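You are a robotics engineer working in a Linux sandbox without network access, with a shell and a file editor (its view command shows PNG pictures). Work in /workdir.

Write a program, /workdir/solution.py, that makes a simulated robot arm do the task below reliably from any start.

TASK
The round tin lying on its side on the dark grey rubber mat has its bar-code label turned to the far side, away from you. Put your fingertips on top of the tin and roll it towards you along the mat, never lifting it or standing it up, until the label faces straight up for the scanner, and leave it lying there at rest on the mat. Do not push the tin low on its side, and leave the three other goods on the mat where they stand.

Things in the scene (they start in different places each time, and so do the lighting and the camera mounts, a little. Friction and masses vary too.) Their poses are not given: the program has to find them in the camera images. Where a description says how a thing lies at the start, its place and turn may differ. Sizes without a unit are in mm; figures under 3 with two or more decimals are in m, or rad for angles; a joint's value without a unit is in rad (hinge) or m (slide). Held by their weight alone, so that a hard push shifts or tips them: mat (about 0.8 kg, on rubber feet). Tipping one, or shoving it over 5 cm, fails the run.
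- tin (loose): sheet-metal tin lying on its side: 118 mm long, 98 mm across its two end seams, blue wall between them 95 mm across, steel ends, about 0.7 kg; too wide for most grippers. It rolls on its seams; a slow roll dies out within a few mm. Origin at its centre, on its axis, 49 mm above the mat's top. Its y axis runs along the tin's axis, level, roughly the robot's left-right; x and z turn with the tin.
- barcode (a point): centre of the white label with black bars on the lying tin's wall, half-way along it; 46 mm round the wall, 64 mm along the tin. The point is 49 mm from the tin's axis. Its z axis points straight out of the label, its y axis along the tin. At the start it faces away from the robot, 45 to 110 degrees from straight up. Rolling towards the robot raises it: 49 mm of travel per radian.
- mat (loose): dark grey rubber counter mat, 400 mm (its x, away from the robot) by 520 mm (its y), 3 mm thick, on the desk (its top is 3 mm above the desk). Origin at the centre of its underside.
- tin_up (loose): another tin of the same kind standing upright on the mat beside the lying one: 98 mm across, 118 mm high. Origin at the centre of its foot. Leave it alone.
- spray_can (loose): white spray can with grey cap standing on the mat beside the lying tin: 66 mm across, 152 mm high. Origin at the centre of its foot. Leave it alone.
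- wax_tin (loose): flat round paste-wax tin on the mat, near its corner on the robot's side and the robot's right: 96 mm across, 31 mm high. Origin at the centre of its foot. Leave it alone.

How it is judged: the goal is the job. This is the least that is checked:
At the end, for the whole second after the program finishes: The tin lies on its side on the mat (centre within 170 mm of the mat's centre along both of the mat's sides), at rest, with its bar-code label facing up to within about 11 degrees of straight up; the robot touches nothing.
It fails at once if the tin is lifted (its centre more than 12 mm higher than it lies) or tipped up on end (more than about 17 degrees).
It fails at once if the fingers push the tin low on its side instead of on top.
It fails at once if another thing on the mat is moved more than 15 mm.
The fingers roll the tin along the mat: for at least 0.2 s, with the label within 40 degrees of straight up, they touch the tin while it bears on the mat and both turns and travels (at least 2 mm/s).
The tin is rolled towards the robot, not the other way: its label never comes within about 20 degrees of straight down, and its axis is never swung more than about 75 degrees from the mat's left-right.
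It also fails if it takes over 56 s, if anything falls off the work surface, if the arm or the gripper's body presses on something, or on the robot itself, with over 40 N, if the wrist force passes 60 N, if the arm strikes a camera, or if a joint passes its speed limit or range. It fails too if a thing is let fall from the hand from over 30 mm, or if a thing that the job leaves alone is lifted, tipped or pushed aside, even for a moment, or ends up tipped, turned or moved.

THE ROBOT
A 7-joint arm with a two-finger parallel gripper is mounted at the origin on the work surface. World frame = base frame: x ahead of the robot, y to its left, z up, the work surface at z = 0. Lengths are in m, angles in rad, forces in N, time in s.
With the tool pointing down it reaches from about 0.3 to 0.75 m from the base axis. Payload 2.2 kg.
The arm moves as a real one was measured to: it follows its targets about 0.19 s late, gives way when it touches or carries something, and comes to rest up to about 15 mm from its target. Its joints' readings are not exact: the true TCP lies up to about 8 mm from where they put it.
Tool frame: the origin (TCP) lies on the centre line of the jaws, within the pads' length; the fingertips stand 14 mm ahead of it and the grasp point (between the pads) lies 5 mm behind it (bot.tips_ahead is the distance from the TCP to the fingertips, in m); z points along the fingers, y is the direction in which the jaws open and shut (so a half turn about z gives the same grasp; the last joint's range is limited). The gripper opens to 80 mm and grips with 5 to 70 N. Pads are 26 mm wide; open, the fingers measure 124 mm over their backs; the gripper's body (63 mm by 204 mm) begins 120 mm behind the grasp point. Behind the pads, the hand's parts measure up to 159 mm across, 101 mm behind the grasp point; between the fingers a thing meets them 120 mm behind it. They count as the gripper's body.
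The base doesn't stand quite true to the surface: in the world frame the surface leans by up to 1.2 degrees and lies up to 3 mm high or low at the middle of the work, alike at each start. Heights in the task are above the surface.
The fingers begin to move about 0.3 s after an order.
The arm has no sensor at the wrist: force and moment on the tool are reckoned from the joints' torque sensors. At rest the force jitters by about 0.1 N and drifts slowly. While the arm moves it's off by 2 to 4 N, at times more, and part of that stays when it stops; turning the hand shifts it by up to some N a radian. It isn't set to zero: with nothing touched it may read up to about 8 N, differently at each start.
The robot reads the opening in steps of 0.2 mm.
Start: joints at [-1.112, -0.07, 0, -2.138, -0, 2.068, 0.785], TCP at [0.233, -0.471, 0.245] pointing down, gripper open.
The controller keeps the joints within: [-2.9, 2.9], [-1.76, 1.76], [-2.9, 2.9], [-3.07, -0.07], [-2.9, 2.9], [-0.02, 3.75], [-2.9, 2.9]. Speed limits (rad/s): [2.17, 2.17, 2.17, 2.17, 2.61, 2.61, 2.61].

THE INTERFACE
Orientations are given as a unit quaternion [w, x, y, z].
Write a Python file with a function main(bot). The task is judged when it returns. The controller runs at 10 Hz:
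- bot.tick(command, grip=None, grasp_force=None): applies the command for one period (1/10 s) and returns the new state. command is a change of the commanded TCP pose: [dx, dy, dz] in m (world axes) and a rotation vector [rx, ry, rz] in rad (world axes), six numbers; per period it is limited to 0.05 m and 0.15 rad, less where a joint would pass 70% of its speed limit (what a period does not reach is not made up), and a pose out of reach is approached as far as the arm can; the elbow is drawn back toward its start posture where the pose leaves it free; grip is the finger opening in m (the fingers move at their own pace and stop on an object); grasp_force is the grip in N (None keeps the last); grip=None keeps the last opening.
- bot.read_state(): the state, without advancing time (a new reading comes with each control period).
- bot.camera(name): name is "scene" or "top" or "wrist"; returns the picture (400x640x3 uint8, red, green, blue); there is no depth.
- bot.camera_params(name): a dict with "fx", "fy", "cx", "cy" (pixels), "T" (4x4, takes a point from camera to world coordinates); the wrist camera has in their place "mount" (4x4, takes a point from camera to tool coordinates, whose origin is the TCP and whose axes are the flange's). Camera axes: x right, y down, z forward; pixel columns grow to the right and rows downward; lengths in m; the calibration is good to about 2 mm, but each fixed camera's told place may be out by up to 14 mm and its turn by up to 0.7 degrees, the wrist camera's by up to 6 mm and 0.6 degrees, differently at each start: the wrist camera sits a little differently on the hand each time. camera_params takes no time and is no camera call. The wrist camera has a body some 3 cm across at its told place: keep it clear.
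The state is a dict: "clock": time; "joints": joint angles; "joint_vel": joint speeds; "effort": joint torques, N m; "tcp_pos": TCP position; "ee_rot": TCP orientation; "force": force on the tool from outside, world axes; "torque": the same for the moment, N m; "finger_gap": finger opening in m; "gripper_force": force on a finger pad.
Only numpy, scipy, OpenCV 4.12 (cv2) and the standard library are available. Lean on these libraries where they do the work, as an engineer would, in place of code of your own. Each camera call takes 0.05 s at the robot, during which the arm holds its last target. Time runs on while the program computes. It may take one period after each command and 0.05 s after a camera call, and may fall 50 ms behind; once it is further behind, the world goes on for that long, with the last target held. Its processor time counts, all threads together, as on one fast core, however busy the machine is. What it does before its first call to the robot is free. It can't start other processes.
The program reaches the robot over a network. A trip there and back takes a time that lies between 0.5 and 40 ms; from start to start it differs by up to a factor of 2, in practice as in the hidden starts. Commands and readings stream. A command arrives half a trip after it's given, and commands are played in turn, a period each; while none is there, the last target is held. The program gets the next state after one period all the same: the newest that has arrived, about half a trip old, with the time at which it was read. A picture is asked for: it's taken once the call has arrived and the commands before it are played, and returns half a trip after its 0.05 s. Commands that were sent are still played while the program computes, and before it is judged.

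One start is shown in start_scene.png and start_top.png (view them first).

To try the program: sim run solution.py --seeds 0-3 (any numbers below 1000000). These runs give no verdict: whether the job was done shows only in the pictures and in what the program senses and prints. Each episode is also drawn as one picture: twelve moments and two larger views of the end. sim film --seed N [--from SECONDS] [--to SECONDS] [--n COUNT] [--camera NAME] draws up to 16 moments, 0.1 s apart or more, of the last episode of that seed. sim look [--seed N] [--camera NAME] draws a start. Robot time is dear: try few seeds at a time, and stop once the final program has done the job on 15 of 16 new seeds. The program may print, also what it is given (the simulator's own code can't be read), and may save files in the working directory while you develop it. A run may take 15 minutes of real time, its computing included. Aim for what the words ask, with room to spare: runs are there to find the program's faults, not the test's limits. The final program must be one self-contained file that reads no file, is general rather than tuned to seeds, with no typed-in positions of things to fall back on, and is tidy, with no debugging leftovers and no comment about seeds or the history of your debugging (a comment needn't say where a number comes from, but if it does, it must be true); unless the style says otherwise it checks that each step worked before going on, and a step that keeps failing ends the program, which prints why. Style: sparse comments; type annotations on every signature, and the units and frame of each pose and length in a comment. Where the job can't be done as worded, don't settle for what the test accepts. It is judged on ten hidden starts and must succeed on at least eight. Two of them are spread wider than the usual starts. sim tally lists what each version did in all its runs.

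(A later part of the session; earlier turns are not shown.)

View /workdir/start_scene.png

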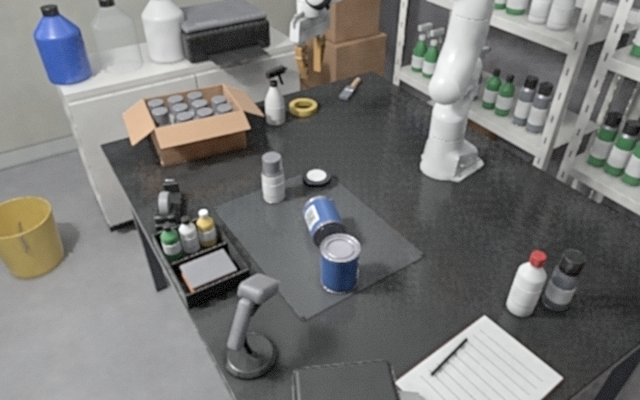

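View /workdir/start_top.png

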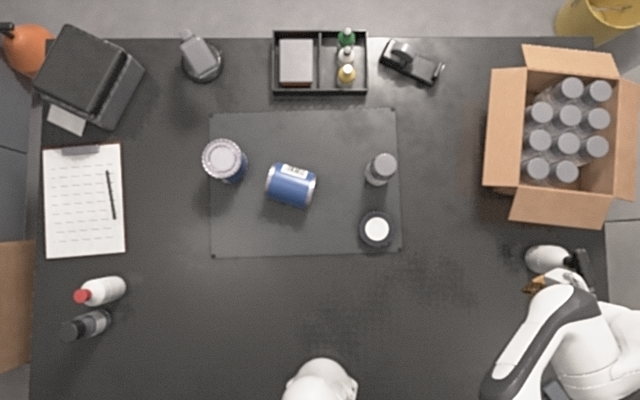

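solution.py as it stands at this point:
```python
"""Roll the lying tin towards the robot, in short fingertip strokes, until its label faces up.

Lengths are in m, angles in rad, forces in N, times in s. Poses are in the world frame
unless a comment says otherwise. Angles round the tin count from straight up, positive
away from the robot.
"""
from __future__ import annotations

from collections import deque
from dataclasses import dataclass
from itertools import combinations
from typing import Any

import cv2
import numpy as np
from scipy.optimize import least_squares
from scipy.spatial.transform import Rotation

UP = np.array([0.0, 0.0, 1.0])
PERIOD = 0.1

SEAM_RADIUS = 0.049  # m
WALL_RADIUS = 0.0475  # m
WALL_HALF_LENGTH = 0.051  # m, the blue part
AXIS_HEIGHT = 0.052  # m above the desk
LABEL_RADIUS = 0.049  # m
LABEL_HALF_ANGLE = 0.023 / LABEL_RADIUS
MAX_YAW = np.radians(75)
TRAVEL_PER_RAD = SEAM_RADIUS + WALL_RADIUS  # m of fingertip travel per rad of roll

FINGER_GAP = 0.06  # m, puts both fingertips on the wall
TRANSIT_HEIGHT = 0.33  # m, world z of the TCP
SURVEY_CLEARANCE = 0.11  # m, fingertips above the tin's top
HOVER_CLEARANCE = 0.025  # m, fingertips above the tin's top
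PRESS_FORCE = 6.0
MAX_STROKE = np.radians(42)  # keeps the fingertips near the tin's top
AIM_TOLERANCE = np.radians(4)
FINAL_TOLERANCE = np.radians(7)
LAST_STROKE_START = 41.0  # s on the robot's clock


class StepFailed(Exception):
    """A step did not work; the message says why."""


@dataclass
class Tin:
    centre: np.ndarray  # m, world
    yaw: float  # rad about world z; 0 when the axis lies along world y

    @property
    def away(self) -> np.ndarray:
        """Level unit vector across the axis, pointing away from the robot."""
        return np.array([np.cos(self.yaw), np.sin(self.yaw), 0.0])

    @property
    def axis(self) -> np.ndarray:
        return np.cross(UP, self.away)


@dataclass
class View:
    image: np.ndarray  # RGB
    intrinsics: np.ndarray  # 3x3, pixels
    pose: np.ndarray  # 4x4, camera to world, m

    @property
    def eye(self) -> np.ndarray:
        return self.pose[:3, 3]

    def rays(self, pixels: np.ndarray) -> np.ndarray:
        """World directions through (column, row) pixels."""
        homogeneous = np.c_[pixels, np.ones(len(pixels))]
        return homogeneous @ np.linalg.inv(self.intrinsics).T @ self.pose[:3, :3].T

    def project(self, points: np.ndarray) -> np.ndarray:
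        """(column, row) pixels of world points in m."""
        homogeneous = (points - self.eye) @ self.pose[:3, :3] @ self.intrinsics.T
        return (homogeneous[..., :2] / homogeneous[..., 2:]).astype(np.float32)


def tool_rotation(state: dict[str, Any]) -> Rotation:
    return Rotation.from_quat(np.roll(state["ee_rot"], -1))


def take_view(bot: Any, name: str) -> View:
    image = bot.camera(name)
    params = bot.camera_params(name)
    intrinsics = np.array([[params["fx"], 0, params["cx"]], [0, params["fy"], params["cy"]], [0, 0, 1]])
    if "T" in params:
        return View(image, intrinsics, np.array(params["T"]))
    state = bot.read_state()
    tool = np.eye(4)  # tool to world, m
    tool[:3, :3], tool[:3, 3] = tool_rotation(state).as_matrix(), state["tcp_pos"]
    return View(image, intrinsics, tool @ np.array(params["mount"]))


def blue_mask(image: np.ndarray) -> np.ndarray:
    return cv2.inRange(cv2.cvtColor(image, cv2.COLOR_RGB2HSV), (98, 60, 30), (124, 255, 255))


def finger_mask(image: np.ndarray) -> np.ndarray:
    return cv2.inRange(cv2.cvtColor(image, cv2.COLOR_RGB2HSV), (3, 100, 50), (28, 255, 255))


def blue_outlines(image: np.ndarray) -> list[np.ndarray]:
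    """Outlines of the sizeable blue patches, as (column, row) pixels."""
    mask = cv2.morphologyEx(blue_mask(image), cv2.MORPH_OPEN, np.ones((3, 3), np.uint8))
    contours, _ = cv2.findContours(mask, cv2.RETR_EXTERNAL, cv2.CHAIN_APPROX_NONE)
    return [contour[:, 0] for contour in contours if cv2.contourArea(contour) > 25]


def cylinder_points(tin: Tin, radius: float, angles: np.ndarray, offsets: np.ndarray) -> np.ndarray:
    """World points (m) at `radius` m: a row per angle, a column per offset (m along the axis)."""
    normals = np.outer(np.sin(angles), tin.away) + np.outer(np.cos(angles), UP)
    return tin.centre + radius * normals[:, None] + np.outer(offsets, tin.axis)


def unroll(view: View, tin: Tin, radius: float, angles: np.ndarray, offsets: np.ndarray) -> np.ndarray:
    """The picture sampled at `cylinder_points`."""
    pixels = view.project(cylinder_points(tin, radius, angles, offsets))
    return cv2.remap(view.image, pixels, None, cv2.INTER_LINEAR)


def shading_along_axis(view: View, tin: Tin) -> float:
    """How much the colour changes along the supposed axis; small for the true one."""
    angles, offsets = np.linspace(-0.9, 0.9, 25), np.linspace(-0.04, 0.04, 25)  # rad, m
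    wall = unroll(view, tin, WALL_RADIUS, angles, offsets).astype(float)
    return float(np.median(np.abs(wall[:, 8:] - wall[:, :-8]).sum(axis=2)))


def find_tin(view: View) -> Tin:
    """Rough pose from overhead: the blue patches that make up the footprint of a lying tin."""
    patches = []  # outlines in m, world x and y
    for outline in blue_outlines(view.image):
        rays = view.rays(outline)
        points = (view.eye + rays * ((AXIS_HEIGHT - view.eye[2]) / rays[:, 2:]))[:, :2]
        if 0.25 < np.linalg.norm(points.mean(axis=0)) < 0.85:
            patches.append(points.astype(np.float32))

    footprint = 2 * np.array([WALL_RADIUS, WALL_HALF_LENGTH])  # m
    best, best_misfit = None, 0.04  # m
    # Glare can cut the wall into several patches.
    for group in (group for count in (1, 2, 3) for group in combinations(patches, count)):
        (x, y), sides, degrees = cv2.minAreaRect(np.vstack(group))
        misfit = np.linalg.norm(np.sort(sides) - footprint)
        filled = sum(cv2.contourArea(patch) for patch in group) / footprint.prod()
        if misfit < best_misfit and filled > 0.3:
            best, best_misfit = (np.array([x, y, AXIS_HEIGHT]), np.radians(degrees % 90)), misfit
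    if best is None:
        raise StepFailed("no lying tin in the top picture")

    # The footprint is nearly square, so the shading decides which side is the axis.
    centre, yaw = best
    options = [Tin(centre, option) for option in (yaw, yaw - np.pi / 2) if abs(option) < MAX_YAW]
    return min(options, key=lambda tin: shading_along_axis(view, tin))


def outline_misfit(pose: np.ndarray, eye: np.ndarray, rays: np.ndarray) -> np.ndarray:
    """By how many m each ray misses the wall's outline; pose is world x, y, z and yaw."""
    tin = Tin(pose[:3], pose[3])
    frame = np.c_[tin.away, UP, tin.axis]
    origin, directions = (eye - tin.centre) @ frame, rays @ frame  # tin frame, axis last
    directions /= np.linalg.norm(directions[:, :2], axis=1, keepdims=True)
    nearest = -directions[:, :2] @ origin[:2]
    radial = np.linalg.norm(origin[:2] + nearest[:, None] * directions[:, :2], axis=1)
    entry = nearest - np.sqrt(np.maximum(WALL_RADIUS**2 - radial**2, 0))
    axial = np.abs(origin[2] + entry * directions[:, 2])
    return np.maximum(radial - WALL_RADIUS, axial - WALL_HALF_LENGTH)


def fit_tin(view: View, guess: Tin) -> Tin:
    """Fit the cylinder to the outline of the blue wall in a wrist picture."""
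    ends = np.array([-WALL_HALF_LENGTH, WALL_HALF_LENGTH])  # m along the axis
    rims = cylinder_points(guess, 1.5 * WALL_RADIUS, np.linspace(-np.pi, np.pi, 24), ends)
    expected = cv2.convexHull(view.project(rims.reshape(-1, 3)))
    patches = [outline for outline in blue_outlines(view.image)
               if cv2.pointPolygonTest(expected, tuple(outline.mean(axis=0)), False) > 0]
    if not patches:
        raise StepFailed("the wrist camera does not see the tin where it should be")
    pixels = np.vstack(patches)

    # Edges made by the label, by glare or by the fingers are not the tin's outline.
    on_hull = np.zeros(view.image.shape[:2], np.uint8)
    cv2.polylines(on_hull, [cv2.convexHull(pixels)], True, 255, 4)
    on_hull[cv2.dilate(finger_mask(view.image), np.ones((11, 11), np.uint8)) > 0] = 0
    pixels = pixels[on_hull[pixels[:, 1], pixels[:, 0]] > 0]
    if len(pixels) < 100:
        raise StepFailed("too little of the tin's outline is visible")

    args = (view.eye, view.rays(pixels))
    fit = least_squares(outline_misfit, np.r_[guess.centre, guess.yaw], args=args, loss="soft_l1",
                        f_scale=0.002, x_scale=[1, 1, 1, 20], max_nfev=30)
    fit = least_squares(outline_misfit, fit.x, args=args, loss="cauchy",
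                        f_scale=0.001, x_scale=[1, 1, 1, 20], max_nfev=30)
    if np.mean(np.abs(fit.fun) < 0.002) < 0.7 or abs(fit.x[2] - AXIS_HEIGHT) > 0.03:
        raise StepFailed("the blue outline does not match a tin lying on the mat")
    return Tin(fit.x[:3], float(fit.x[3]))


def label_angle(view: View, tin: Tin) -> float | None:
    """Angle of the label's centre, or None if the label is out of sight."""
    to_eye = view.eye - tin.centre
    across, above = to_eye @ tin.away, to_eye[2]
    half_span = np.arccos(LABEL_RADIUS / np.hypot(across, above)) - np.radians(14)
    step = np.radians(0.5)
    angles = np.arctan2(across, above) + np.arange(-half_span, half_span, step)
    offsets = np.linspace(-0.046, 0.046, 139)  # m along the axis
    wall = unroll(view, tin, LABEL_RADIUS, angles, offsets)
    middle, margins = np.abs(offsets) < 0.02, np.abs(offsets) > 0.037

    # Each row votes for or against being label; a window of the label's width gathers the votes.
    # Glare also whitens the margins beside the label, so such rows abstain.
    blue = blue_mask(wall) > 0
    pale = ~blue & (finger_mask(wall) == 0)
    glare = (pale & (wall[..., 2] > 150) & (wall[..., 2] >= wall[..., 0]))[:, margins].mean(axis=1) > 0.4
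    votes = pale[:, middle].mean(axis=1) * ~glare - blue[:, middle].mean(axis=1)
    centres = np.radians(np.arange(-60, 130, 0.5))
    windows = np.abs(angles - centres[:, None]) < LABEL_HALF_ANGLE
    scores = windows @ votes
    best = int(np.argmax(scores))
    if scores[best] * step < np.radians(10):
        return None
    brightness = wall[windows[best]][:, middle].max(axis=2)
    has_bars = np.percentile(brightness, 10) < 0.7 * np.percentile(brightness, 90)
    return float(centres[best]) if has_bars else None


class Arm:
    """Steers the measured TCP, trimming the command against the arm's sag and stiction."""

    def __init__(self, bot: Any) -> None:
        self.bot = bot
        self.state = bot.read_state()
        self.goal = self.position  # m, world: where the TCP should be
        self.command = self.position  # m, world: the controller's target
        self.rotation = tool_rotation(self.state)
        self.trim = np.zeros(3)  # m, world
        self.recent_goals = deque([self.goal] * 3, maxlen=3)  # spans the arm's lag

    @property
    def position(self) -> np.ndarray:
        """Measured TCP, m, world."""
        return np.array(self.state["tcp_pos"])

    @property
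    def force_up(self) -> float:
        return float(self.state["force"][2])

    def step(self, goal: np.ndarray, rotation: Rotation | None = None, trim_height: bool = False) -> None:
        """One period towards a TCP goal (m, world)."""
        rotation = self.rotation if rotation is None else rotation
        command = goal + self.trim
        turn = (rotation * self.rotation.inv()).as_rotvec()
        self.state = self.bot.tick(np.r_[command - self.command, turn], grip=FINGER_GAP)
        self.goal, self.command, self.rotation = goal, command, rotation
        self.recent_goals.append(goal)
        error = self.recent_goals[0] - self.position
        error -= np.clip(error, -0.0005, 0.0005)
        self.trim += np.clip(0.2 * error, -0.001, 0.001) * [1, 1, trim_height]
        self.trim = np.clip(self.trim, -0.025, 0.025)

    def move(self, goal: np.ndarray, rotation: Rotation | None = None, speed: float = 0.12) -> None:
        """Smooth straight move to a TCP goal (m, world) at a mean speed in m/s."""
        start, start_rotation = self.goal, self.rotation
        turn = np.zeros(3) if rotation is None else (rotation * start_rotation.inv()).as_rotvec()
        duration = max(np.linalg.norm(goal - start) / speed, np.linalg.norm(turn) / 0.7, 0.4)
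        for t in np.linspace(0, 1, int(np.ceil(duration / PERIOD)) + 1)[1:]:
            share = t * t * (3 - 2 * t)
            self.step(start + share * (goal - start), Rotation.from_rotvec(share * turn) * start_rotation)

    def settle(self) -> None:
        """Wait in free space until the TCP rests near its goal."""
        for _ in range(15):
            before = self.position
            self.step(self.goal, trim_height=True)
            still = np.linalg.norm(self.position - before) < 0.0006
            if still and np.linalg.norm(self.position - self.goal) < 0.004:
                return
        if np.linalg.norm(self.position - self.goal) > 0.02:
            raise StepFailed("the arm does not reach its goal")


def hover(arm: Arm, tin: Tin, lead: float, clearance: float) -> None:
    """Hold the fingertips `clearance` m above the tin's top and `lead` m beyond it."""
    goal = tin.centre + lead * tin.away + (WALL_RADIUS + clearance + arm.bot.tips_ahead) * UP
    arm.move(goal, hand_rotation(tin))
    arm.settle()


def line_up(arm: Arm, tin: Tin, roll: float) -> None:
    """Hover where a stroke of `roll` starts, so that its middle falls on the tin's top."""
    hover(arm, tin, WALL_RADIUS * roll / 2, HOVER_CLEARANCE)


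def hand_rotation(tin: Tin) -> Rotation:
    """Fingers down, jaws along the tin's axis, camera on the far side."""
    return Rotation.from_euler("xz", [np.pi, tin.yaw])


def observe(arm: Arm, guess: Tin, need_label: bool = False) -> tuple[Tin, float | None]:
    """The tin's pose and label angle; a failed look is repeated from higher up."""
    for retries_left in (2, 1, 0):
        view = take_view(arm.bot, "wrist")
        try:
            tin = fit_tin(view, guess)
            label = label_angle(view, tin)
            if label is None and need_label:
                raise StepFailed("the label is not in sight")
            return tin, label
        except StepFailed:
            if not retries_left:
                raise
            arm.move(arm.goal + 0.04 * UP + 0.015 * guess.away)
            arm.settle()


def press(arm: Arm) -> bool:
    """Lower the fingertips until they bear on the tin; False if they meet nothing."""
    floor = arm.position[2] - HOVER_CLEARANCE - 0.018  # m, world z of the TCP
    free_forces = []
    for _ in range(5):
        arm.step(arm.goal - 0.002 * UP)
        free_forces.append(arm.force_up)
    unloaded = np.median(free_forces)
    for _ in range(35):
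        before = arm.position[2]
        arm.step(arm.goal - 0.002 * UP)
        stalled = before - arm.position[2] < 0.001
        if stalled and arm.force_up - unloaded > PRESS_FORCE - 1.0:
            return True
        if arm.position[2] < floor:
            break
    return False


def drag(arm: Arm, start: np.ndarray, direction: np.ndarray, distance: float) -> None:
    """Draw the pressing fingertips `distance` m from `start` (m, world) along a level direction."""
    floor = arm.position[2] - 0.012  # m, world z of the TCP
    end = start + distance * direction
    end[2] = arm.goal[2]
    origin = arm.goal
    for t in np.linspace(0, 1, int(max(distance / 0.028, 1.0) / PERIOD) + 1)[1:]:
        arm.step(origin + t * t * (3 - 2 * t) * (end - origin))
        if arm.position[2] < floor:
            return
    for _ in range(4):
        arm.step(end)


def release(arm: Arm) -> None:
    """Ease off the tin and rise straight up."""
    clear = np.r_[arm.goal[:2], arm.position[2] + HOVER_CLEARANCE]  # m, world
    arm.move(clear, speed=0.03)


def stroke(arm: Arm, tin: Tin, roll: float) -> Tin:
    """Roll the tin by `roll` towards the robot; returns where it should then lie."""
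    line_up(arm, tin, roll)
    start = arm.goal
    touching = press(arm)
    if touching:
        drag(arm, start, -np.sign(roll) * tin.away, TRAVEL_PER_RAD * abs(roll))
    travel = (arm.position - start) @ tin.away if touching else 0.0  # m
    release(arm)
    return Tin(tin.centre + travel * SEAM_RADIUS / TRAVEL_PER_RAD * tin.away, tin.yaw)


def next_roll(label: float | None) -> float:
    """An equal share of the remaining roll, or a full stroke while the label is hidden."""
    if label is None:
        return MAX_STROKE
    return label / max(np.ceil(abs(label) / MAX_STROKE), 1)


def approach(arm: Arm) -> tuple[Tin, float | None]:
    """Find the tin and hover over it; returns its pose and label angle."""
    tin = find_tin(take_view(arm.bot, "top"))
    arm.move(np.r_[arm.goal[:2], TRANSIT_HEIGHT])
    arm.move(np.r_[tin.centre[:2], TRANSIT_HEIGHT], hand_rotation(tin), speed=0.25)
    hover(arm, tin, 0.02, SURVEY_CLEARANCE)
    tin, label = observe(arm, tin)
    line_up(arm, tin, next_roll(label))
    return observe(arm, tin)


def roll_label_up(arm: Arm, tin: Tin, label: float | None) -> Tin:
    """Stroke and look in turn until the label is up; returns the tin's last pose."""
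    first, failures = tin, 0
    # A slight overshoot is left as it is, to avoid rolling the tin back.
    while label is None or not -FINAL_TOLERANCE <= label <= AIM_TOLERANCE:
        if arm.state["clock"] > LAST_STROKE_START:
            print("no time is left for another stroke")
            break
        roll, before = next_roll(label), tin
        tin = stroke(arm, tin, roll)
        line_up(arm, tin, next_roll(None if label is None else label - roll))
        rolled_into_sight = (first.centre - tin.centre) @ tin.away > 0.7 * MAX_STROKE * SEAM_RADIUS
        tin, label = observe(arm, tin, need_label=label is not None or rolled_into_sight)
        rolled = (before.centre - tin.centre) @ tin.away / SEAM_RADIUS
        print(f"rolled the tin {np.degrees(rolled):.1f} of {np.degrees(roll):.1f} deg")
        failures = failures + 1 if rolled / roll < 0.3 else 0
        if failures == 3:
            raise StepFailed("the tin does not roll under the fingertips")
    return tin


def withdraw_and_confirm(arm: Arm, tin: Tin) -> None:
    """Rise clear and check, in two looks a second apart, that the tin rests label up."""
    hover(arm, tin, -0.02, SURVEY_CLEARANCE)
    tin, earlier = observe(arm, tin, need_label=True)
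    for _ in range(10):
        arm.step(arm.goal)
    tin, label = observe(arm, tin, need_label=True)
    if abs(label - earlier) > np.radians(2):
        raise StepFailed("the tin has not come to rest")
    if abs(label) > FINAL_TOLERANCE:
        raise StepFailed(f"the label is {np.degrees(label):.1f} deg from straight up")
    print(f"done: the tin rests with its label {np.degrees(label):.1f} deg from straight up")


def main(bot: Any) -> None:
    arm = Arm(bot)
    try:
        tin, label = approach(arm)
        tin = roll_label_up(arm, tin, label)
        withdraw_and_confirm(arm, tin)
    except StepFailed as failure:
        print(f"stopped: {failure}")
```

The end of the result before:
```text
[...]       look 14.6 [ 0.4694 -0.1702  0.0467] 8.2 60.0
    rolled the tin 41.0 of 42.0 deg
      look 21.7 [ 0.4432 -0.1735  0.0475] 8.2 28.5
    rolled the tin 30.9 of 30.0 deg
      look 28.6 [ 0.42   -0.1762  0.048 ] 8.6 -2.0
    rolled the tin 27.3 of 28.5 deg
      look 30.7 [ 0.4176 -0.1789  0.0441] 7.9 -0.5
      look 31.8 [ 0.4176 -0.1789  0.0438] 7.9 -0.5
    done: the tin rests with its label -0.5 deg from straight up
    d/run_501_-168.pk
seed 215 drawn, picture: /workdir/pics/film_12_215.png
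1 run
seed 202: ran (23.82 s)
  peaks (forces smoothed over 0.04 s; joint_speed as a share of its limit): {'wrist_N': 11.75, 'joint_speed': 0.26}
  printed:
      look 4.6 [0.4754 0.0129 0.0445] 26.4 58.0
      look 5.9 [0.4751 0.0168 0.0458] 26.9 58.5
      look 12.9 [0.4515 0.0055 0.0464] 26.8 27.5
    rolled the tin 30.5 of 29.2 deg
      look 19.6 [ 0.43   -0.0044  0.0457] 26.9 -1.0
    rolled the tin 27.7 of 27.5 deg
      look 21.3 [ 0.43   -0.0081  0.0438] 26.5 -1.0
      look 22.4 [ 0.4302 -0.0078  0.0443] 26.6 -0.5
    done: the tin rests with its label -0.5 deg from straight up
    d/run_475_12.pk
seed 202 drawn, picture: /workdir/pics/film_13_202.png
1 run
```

```bash
cd /workdir; cat > vis.py <<'E'
import pickle,numpy as np,cv2,solution as S
rows=[]
for n in ['487_78','603_-178','501_-168','475_12']:
    D=pickle.load(open(f'd/run_{n}.pk','rb')); V=D['views']; out=[]
    for im,K,T,c,y,l in [V[0],V[1],V[-3],V[-1]]:
        v=S.View(im,K,T);t=S.Tin(c,y);o=im[...,::-1].copy()
        pts=[(S.cylinder_points(t,.0475,np.radians(np.arange(-60,100,4)),np.array([-.051,.051])),(0,0,255))]
        if l is not None: pts.append((S.cylinder_points(t,.049,l+np.array([-1,1])*S.LABEL_HALF_ANGLE,np.linspace(-.032,.032,30)),(0,255,0)))
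        for P,col in pts:
            for p in v.project(P.reshape(-1,3)): o[int(p[1]+.5),int(p[0]+.5)]=col
        out.append(o[60:340,90:530])
    rows.append(np.hstack(out))
    L=D['log']; seg=[]
    for a,b in zip(L,L[1:]):
        if b[1]=='drag':
            if a[1]!='drag': seg.append([])
            seg[-1].append(np.r_[b[3][2]*1e3,b[5]])
    for s in seg: s=np.array(s); print(n,'z first/max/last',s[0,0].round(1),s[:,0].max().round(1),s[-1,0].round(1),'F range',np.ptp(s[:,1:],axis=0).round(1))
cv2.imwrite('m.png',np.vstack(rows))
E
python3 vis.py
```

View /workdir/m.png

```text
487_78 z first/max/last 112.1 112.7 110.0 F range [2.4 2.2 5.3]
487_78 z first/max/last 112.7 113.3 111.0 F range [2.4 4.1 4.3]
603_-178 z first/max/last 116.6 117.1 116.0 F range [1.4 2.6 4.3]
603_-178 z first/max/last 116.0 116.6 115.3 F range [2.2 2.5 3.9]
501_-168 z first/max/last 117.3 117.3 113.8 F range [2.2 3.2 4.6]
501_-168 z first/max/last 117.7 117.7 115.6 F range [1.8 2.1 3.4]
501_-168 z first/max/last 117.7 117.7 115.9 F range [1.6 2.5 4.1]
475_12 z first/max/last 114.6 114.6 111.2 F range [1.3 3.8 4.4]
475_12 z first/max/last 114.6 114.6 111.6 F range [1.8 4.7 4.5]
```

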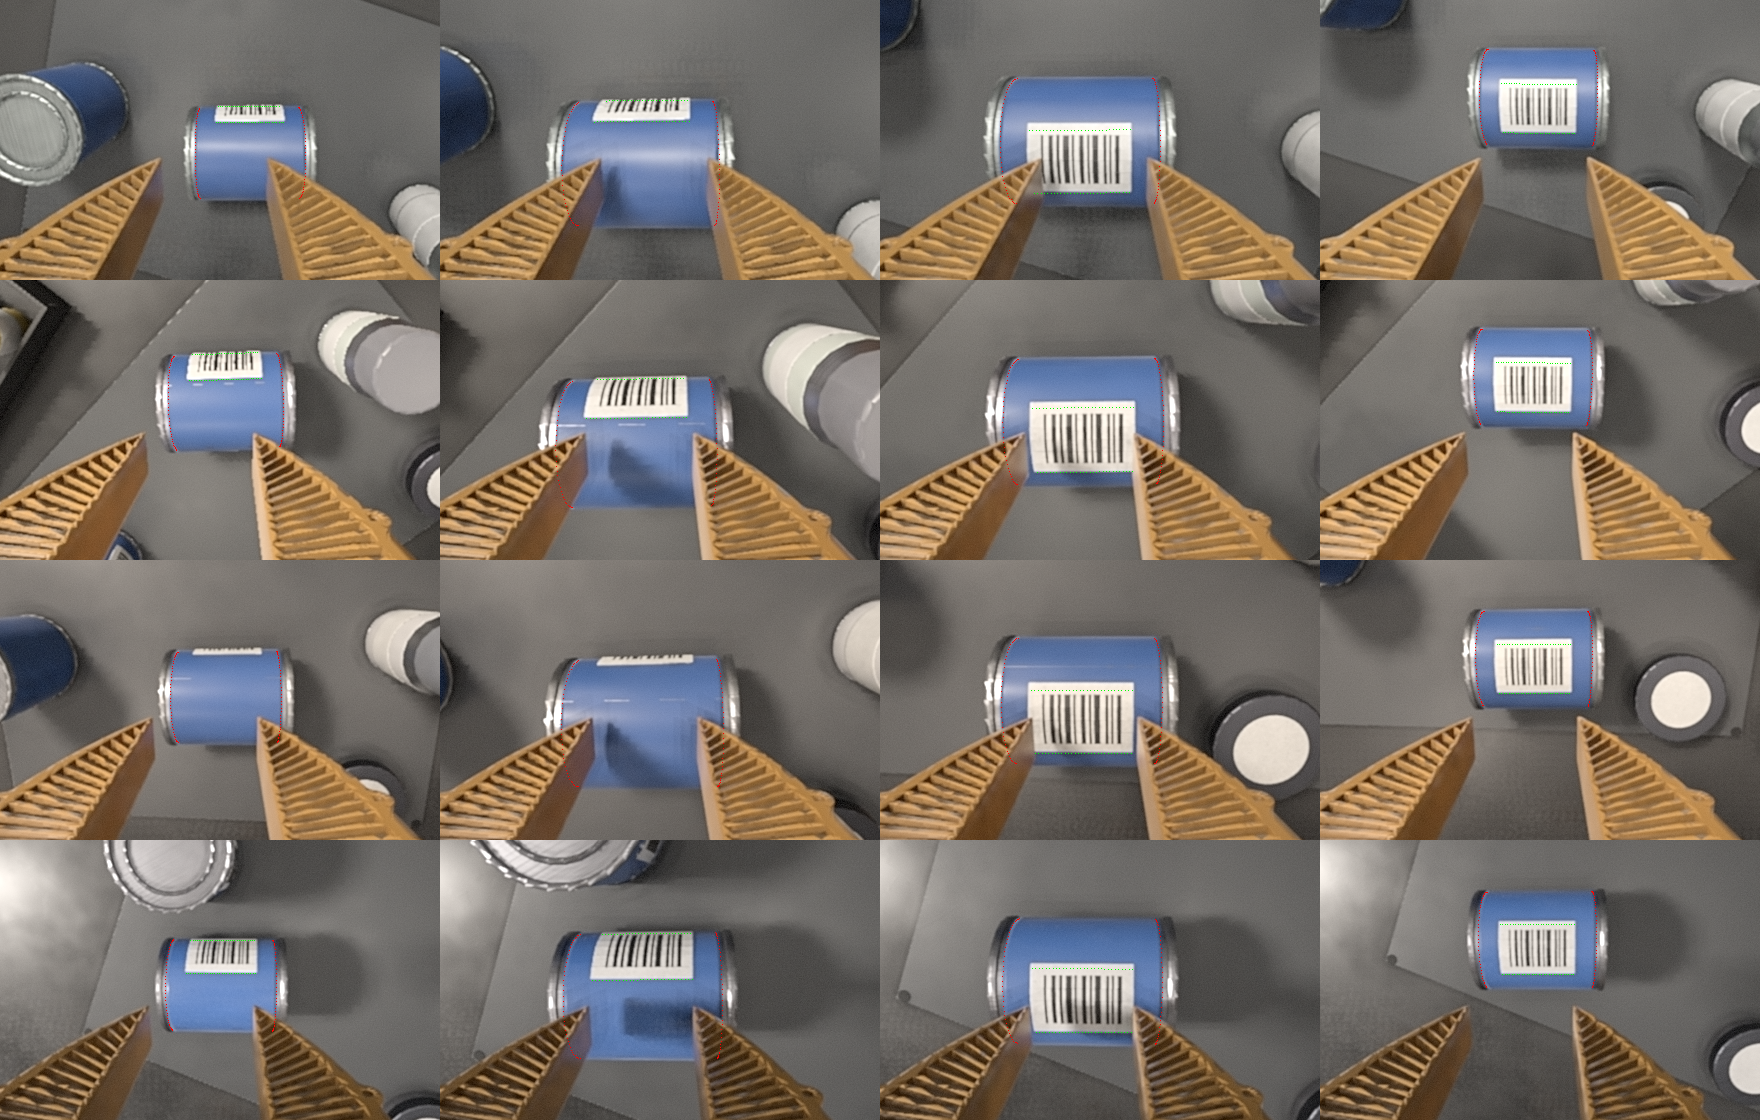

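```bash
cd /workdir; python3 - <<'E'
s=open('solution.py').read()
a='''    best = int(np.argmax(scores))
'''
assert a in s
s=s.replace(a,'''    best = int(np.median(np.flatnonzero(scores > scores.max() - 2)))  # middle of the peak
''')
s=s.replace("LABEL_HALF_ANGLE = 0.023 / LABEL_RADIUS","LABEL_HALF_ANGLE = np.radians(29)  # as it appears in the pictures")
open('solution.py','w').write(s)
E
python3 - <<'E'
import pickle,glob,numpy as np,solution as S
for f in glob.glob('d/run_*'):
    for im,K,T,c,y,l in pickle.load(open(f,'rb'))['views']:
        v=S.View(im,K,T);t=S.fit_tin(v,S.Tin(c,y)); n=S.label_angle(v,t); e=''
        if l is not None and l<.6:
            A=np.radians(np.arange(-45,75,.25)); w=S.unroll(v,t,.049,A,np.linspace(-.015,.015,30))
            r=np.degrees(A[((S.blue_mask(w)==0).mean(1)>.8)&(abs(A-l)<.65)]); e=(r[0],r[-1],'w',r[-1]-r[0],'mid',(r[0]+r[-1])/2)
            e=' '.join(x if isinstance(x,str) else f'{x:.1f}' for x in e)
        print(f,l and round(np.degrees(l),1),n and round(np.degrees(n),1),e)
E
```

```text
d/run_475_12.pk 58.0 60.5 
d/run_475_12.pk 58.5 60.5 
d/run_475_12.pk 27.5 29.0 0.5 58.0 w 57.5 mid 29.3
d/run_475_12.pk -1.0 1.5 -27.5 30.2 w 57.8 mid 1.4
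d/run_475_12.pk -1.0 2.0 -27.5 31.0 w 58.5 mid 1.8
d/run_475_12.pk -0.5 1.5 -27.5 31.0 w 58.5 mid 1.8
d/run_532_-119.pk 61.5 63.0 
d/run_532_-119.pk 62.0 64.0 
d/run_532_-119.pk 30.0 33.0 3.2 62.5 w 59.3 mid 32.9
d/run_532_-119.pk -0.5 2.0 -27.5 32.0 w 59.5 mid 2.2
d/run_487_78.pk 82.5 84.5 
d/run_487_78.pk 83.0 85.5 
d/run_487_78.pk 40.5 43.0 
d/run_487_78.pk -2.5 1.5 -29.0 32.2 w 61.2 mid 1.6
d/run_487_78.pk -1.5 1.5 -28.2 32.2 w 60.5 mid 2.0
d/run_487_78.pk -2.0 1.0 -28.5 32.2 w 60.8 mid 1.9
d/run_603_-178.pk 66.5 68.5 
d/run_603_-178.pk 67.0 68.5 
d/run_603_-178.pk 32.5 36.0 5.8 65.8 w 60.0 mid 35.8
d/run_603_-178.pk -0.5 1.5 -27.8 32.0 w 59.8 mid 2.1
d/run_603_-178.pk -1.0 2.0 -28.0 32.5 w 60.5 mid 2.2
d/run_603_-178.pk -1.0 2.0 -27.8 32.5 w 60.2 mid 2.4
d/run_501_-168.pk None 102.5 
d/run_501_-168.pk None None 
d/run_501_-168.pk 60.0 62.0 
d/run_501_-168.pk 28.5 31.5 1.5 61.5 w 60.0 mid 31.5
d/run_501_-168.pk -2.0 0.5 -28.5 32.2 w 60.8 mid 1.9
d/run_501_-168.pk -0.5 3.0 -27.5 33.2 w 60.8 mid 2.9
d/run_501_-168.pk -0.5 3.0 -27.5 33.2 w 60.8 mid 2.9
d/run_520_-247.pk 90.5 93.0 
d/run_520_-247.pk 90.5 92.5 
d/run_520_-247.pk 58.0 59.5 
d/run_520_-247.pk 28.0 29.5 1.0 58.5 w 57.5 mid 29.8
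d/run_520_-247.pk -1.0 1.0 -27.8 30.2 w 58.0 mid 1.2
```

```bash
cd /workdir; sim run solution.py --seeds 300-307
```

```text
seed 300: ran (25.87 s)
  peaks (forces smoothed over 0.04 s; joint_speed as a share of its limit): {'wrist_N': 10.91, 'joint_speed': 0.24}
  printed:
    rolled the tin 41.2 of 40.0 deg
    rolled the tin 38.9 of 39.5 deg
    done: the tin rests with its label -3.5 deg from straight up
seed 301: ran (42.54 s)
  peaks (forces smoothed over 0.04 s; joint_speed as a share of its limit): {'wrist_N': 10.78, 'joint_speed': 0.27}
  printed:
    rolled the tin 27.1 of 25.5 deg
    rolled the tin 28.6 of 26.0 deg
    rolled the tin -15.6 of -13.0 deg
    rolled the tin 7.2 of 5.5 deg
    done: the tin rests with its label -5.0 deg from straight up
seed 302: ran (39.41 s)
  peaks (forces smoothed over 0.04 s; joint_speed as a share of its limit): {'wrist_N': 12.18, 'joint_speed': 0.26}
  printed:
    rolled the tin 40.9 of 42.0 deg
    rolled the tin 30.5 of 30.5 deg
    rolled the tin 21.7 of 23.5 deg
    rolled the tin 4.6 of 6.0 deg
    done: the tin rests with its label 2.5 deg from straight up
seed 303: ran (32.96 s)
  peaks (forces smoothed over 0.04 s; joint_speed as a share of its limit): {'wrist_N': 12.35, 'joint_speed': 0.26}
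  printed:
    rolled the tin 31.7 of 30.2 deg
    rolled the tin 33.7 of 26.5 deg
    rolled the tin -12.1 of -9.0 deg
    done: the tin rests with its label 5.5 deg from straight up
seed 304: ran (27.68 s)
  peaks (forces smoothed over 0.04 s; joint_speed as a share of its limit): {'wrist_N': 11.12, 'joint_speed': 0.34}
  printed:
    rolled the tin 35.8 of 33.5 deg
    rolled the tin 28.4 of 30.5 deg
    done: the tin rests with its label 0.5 deg from straight up
seed 305: ran (23.47 s)
  peaks (forces smoothed over 0.04 s; joint_speed as a share of its limit): {'wrist_N': 10.59, 'joint_speed': 0.25}
  printed:
    rolled the tin 28.0 of 27.2 deg
    rolled the tin 24.0 of 23.5 deg
    done: the tin rests with its label -4.0 deg from straight up
seed 306: ran (24.09 s)
  peaks (forces smoothed over 0.04 s; joint_speed as a share of its limit): {'wrist_N': 11.85, 'joint_speed': 0.21}
  printed:
    rolled the tin 22.8 of 23.5 deg
    rolled the tin 21.7 of 22.5 deg
    done: the tin rests with its label -0.5 deg from straight up
seed 307: ran (24.57 s)
  peaks (forces smoothed over 0.04 s; joint_speed as a share of its limit): {'wrist_N': 12.23, 'joint_speed': 0.24}
  printed:
    rolled the tin 30.9 of 31.3 deg
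    rolled the tin 31.8 of 31.0 deg
    done: the tin rests with its label -2.0 deg from straight up
seed 300 drawn, picture: /workdir/pics/film_21_300.png
seed 301 drawn, picture: /workdir/pics/film_21_301.png
seed 302 drawn, picture: /workdir/pics/film_21_302.png
seed 303 drawn, picture: /workdir/pics/film_21_303.png
seed 304 drawn, picture: /workdir/pics/film_21_304.png
seed 305 drawn, picture: /workdir/pics/film_21_305.png
seed 306 drawn, picture: /workdir/pics/film_21_306.png
seed 307 drawn, picture: /workdir/pics/film_21_307.png
8 run
```

```bash
cd /workdir; cat solution.py dbg_tail.py > dbg.py; sim run dbg.py --seeds 301; sim run dbg.py --seeds 303
```

```text
seed 301: ran (42.78 s)
  peaks (forces smoothed over 0.04 s; joint_speed as a share of its limit): {'wrist_N': 10.78, 'joint_speed': 0.27}
  printed:
      look 4.4 [0.4374 0.0156 0.0397] 13.5 50.0
      look 5.8 [0.4394 0.0188 0.0461] 13.3 51.0
      look 13.7 [0.4171 0.0137 0.0444] 13.6 51.0
    rolled the tin 26.8 of 25.5 deg
      look 20.4 [0.3937 0.008  0.0475] 13.7 -12.5
    rolled the tin 28.2 of 25.5 deg
      look 28.1 [0.4067 0.0116 0.044 ] 13.8 6.0
    rolled the tin -15.8 of -12.5 deg
      look 35.9 [0.3992 0.01   0.0442] 14.0 -4.0
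    rolled the tin 9.0 of 6.0 deg
      look 37.8 [0.3986 0.0065 0.0394] 14.5 None
      look 39.0 [0.3985 0.0048 0.0335] 15.4 None
      look 40.3 [0.3979 0.0036 0.0298] 14.3 -6.0
      look 41.3 [0.3982 0.0036 0.0304] 14.5 -7.0
    done: the tin rests with its label -7.0 deg from straight up
    d/run_437_15.pk
seed 301 drawn, picture: /workdir/pics/film_22_301.png
1 run
seed 303: ran (33.19 s)
  peaks (forces smoothed over 0.04 s; joint_speed as a share of its limit): {'wrist_N': 12.57, 'joint_speed': 0.26}
  printed:
      look 4.3 [ 0.4224 -0.0597  0.0445] 15.9 60.0
      look 5.6 [ 0.4234 -0.0551  0.0492] 16.1 60.5
      look 14.4 [ 0.3968 -0.0627  0.0502] 16.0 26.0
    rolled the tin 32.3 of 30.2 deg
      look 21.8 [ 0.3698 -0.0706  0.0506] 16.4 -9.0
    rolled the tin 33.0 of 26.0 deg
      look 29.4 [ 0.3797 -0.0677  0.0499] 16.3 4.0
    rolled the tin -12.1 of -9.0 deg
      look 30.7 [ 0.3802 -0.0713  0.0468] 16.3 5.5
      look 31.8 [ 0.3802 -0.0713  0.047 ] 16.2 6.0
    done: the tin rests with its label 6.0 deg from straight up
    d/run_422_-59.pk
seed 303 drawn, picture: /workdir/pics/film_23_303.png
1 run
```

```bash
cd /workdir; python3 - <<'E'
import pickle,numpy as np,cv2,solution as S
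np.set_printoptions(precision=1,suppress=True)
out=[]
for n in ['437_15','422_-59']:
    D=pickle.load(open(f'd/run_{n}.pk','rb'))
    for im,K,T,c,y,l in D['views']:
        v=S.View(im,K,T);t=S.Tin(c,y);o=im[...,::-1].copy()
        pts=[(S.cylinder_points(t,.0475,np.radians(np.arange(-60,100,4)),np.array([-.051,.051])),(0,0,255))]
        if l is not None: pts.append((S.cylinder_points(t,.049,l+np.array([-1,1])*S.LABEL_HALF_ANGLE,np.linspace(-.032,.032,30)),(0,255,0)))
        for P,col in pts:
            for p in v.project(P.reshape(-1,3)): o[int(p[1]+.5),int(p[0]+.5)]=col
        out.append(np.vstack([o[90:320,150:450],cv2.cvtColor(S.blue_mask(im)//2+S.finger_mask(im)//4,8)[90:320,150:450]]))
out=out[:15]
cv2.imwrite('m.png',np.vstack([np.hstack(out[i:i+5]) for i in (0,5,10)]))
for t,n,g,p,tr,f in D['log']:
    if 15.5<t<22: print(round(t,1),n,g*1e3,(p-g)*1e3,tr*1e3,f)
E
```

View /workdir/m.png

```text
15.5 press [407.2 -59.7 124.7] [0.9 0.4 7. ] [4.9 1.  1.3] [-1.7  8.   3. ]
15.6 press [407.2 -59.7 122.7] [1.3 0.3 7.2] [4.7 1.  1.3] [-1.6  7.8  2.7]
15.7 press [407.2 -59.7 120.7] [1.7 0.3 7.4] [4.5 1.  1.3] [-1.5  7.7  3.3]
15.8 press [407.2 -59.7 118.7] [2.1 0.2 7.5] [4.2 1.  1.3] [-1.5  8.   3.2]
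15.9 press [407.2 -59.7 116.7] [2.5 0.1 7.7] [3.8 1.  1.3] [-1.6  8.3  3.1]
16.0 press [407.2 -59.7 114.7] [2.7 0.1 7.8] [3.3 1.  1.3] [-1.8  8.1  2.9]
16.1 press [407.2 -59.7 112.7] [2.7 0.1 7.8] [2.9 1.  1.3] [-1.7  8.   2.7]
16.2 press [407.2 -59.7 110.7] [2.4 0.1 7.7] [2.5 1.  1.3] [-2.   7.8  2.9]
16.3 press [407.2 -59.7 108.7] [2.7 0.1 8.4] [2.1 1.  1.3] [-2.4  7.7  4.9]
16.4 press [407.2 -59.7 106.7] [ 3.5  0.2 10.1] [1.5 1.  1.3] [-2.   8.   5.4]
16.5 press [407.2 -59.7 104.7] [ 4.   0.4 11.6] [0.8 1.  1.3] [-2.1  8.   5.6]
16.6 press [407.2 -59.7 102.7] [ 4.5  0.5 13.1] [-0.   1.   1.3] [-2.2  8.4  6.8]
16.7 press [407.2 -59.7 100.7] [ 5.   0.7 14.7] [-0.9  0.9  1.3] [-2.   8.7  7.8]
16.8 press [407.2 -59.7  98.7] [ 5.5  0.8 16.3] [-1.9  0.9  1.3] [-1.8  8.6  8.8]
16.9 drag [406.7 -59.9  98.7] [ 6.4  1.1 15.9] [-2.9  0.8  1.3] [-1.8  8.7 10. ]
17.0 drag [405.2 -60.3  98.7] [ 8.2  1.6 15.6] [-3.9  0.7  1.3] [-1.8  8.9 10.8]
17.1 drag [402.8 -61.   98.7] [10.6  2.3 15.4] [-4.9  0.5  1.3] [-1.6  8.9 11.8]
17.2 drag [399.8 -61.8  98.7] [13.5  3.2 15.1] [-5.9  0.3  1.3] [-1.2  9.  13. ]
17.3 drag [396.3 -62.8  98.7] [16.6  4.1 14.9] [-6.9 -0.1  1.3] [-0.8  9.1 13.2]
17.4 drag [392.4 -64.   98.7] [18.6  4.7 15.1] [-7.9 -0.5  1.3] [-0.5  9.6 13.2]
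17.5 drag [388.2 -65.1  98.7] [19.5  5.  15.4] [-8.9 -0.9  1.3] [-0.5  9.3 13.6]
17.6 drag [384.  -66.3  98.7] [19.6  5.1 15.8] [-9.9 -1.4  1.3] [ 0.2  8.5 13.5]
17.7 drag [379.9 -67.5  98.7] [19.1  5.1 16.1] [-10.9  -1.8   1.3] [-0.4  7.7 13.7]
17.8 drag [376.  -68.6  98.7] [18.2  4.9 16.4] [-11.9  -2.2   1.3] [-0.3  8.1 14. ]
17.9 drag [372.5 -69.7  98.7] [16.7  4.4 16.5] [-12.9  -2.6   1.3] [-0.9  7.9 14.2]
18.0 drag [369.5 -70.5  98.7] [14.8  3.8 16.6] [-13.9  -2.9   1.3] [-1.4  7.9 14.2]
18.1 drag [367.1 -71.2  98.7] [12.4  3.  16.7] [-14.9  -3.1   1.3] [-1.8  7.4 15.1]
18.2 drag [365.6 -71.6  98.7] [ 9.6  2.2 16.6] [-15.9  -3.2   1.3] [-2.1  6.6 14.8]
18.3 drag [365.1 -71.8  98.7] [ 6.4  1.3 16.6] [-16.7  -3.2   1.3] [-1.9  6.4 14.8]
18.4 drag [365.1 -71.8  98.7] [ 3.4  0.5 16.5] [-17.2  -3.2   1.3] [-2.2  6.4 14.6]
18.5 drag [365.1 -71.8  98.7] [ 1.3 -0.1 16.5] [-17.3  -3.2   1.3] [-2.5  6.3 14.7]
18.6 drag [365.1 -71.8  98.7] [-0.  -0.4 16.4] [-17.3  -3.2   1.3] [-2.1  6.2 14.7]
18.7 drag [365.1 -71.8  98.7] [-0.8 -0.6 16.4] [-17.3  -3.2   1.3] [-2.1  6.1 14.7]
18.8 release [365.1 -71.8  99.3] [-1.1 -0.7 15.7] [-17.2  -3.2   1.3] [-2.   6.  14.7]
18.9 release [365.1 -71.8 101. ] [-1.2 -0.7 14.1] [-17.   -3.1   1.3] [-1.9  6.1 14.4]
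19.0 release [365.1 -71.8 103.5] [-1.2 -0.8 11.6] [-16.9  -3.1   1.3] [-2.   6.2 13.7]
19.1 release [365.1 -71.8 106.9] [-1.1 -0.8  8.6] [-16.8  -3.    1.3] [-2.   6.3 12.4]
19.2 release [365.1 -71.8 110.7] [-1.1 -0.8  5.1] [-16.6  -3.    1.3] [-2.1  6.4 10.7]
19.3 release [365.1 -71.8 114.9] [-1.2 -0.7  1.2] [-16.5  -2.9   1.3] [-2.   6.1  8.7]
19.4 release [365.1 -71.8 119.3] [-2.1 -0.6 -2.6] [-16.2  -2.9   1.3] [-1.6  5.5  6.5]
19.5 release [365.1 -71.8 123.8] [-3.8 -0.6 -6.2] [-15.5  -2.9   1.3] [-1.5  5.9  4.5]
19.6 release [365.1 -71.8 128. ] [-6.2 -0.2 -9.4] [-14.5  -2.9   1.3] [-1.6  6.4  2.9]
19.7 release [365.1 -71.8 131.8] [ -8.6   0.3 -12. ] [-13.5  -2.9   1.3] [-2.   6.7  2.5]
19.8 release [365.1 -71.8 135.2] [-10.    0.7 -13.1] [-12.5  -2.9   1.3] [-2.2  6.5  2.3]
19.9 release [365.1 -71.8 137.7] [-10.7   0.9 -13. ] [-11.5  -3.    1.3] [-2.5  6.5  1.6]
20.0 release [365.1 -71.8 139.4] [-10.7   0.9 -11.6] [-10.5  -3.1   1.3] [-2.5  6.7  1.5]
20.1 release [365.1 -71.8 140. ] [-10.1   0.8  -9.2] [-9.5 -3.1  1.3] [-3.2  6.4  1.7]
20.2 hover [366.6 -71.3 139.5] [-10.7   0.2  -6.5] [-8.5 -3.2  1.3] [-3.5  6.4  1.6]
20.3 hover [370.  -70.3 138.3] [-13.   -1.   -4.1] [-7.5 -3.2  1.3] [-3.5  6.5  1.4]
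20.4 hover [373.5 -69.4 137.2] [-15.   -2.   -1.9] [-6.5 -3.2  1.3] [-3.5  6.5  1. ]
20.5 hover [375.  -68.9 136.7] [-14.7  -2.1  -0.2] [-5.5 -3.1  1.3] [-3.8  6.2  1.2]
20.6 settle [375.  -68.9 136.7] [-12.5  -1.7   0.6] [-4.5 -3.   1.3] [-3.7  6.3  1.2]
20.7 settle [375.  -68.9 136.7] [-10.6  -1.5   0.5] [-3.5 -2.8  1.3] [-3.8  6.6  1.9]
20.8 settle [375.  -68.9 136.7] [-9.2 -1.5  0.2] [-2.5 -2.6  1.3] [-3.9  6.4  2. ]
20.9 settle [375.  -68.9 136.7] [-8.1 -1.6 -0.2] [-1.5 -2.4  1.3] [-3.7  6.6  2.3]
21.0 settle [375.  -68.9 136.7] [-7.2 -1.6 -0.4] [-0.5 -2.1  1.3] [-3.5  6.8  2.1]
21.1 settle [375.  -68.9 136.7] [-6.2 -1.6 -0.4] [ 0.5 -1.9  1.3] [-3.7  6.9  2. ]
21.2 settle [375.  -68.9 136.7] [-5.3 -1.6 -0.4] [ 1.4 -1.7  1.3] [-3.6  7.   1.9]
21.3 settle [375.  -68.9 136.7] [-4.3 -1.5 -0.3] [ 2.2 -1.5  1.3] [-3.7  7.3  2. ]
21.4 settle [375.  -68.9 136.7] [-3.4 -1.5 -0.3] [ 2.8 -1.3  1.3] [-3.8  7.4  2. ]
21.5 settle [375.  -68.9 136.7] [-2.6 -1.4 -0.2] [ 3.2 -1.1  1.3] [-3.7  7.5  2.3]
21.6 settle [375.  -68.9 136.7] [-1.8 -1.4 -0.3] [ 3.5 -1.   1.3] [-3.5  7.5  2.3]
21.7 settle [375.  -68.9 136.7] [-1.2 -1.3 -0.3] [ 3.6 -0.8  1.3] [-3.4  7.6  2.2]
21.8 settle [375.  -68.9 136.7] [-0.8 -1.3 -0.4] [ 3.7 -0.6  1.3] [-3.3  7.5  2.2]
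```

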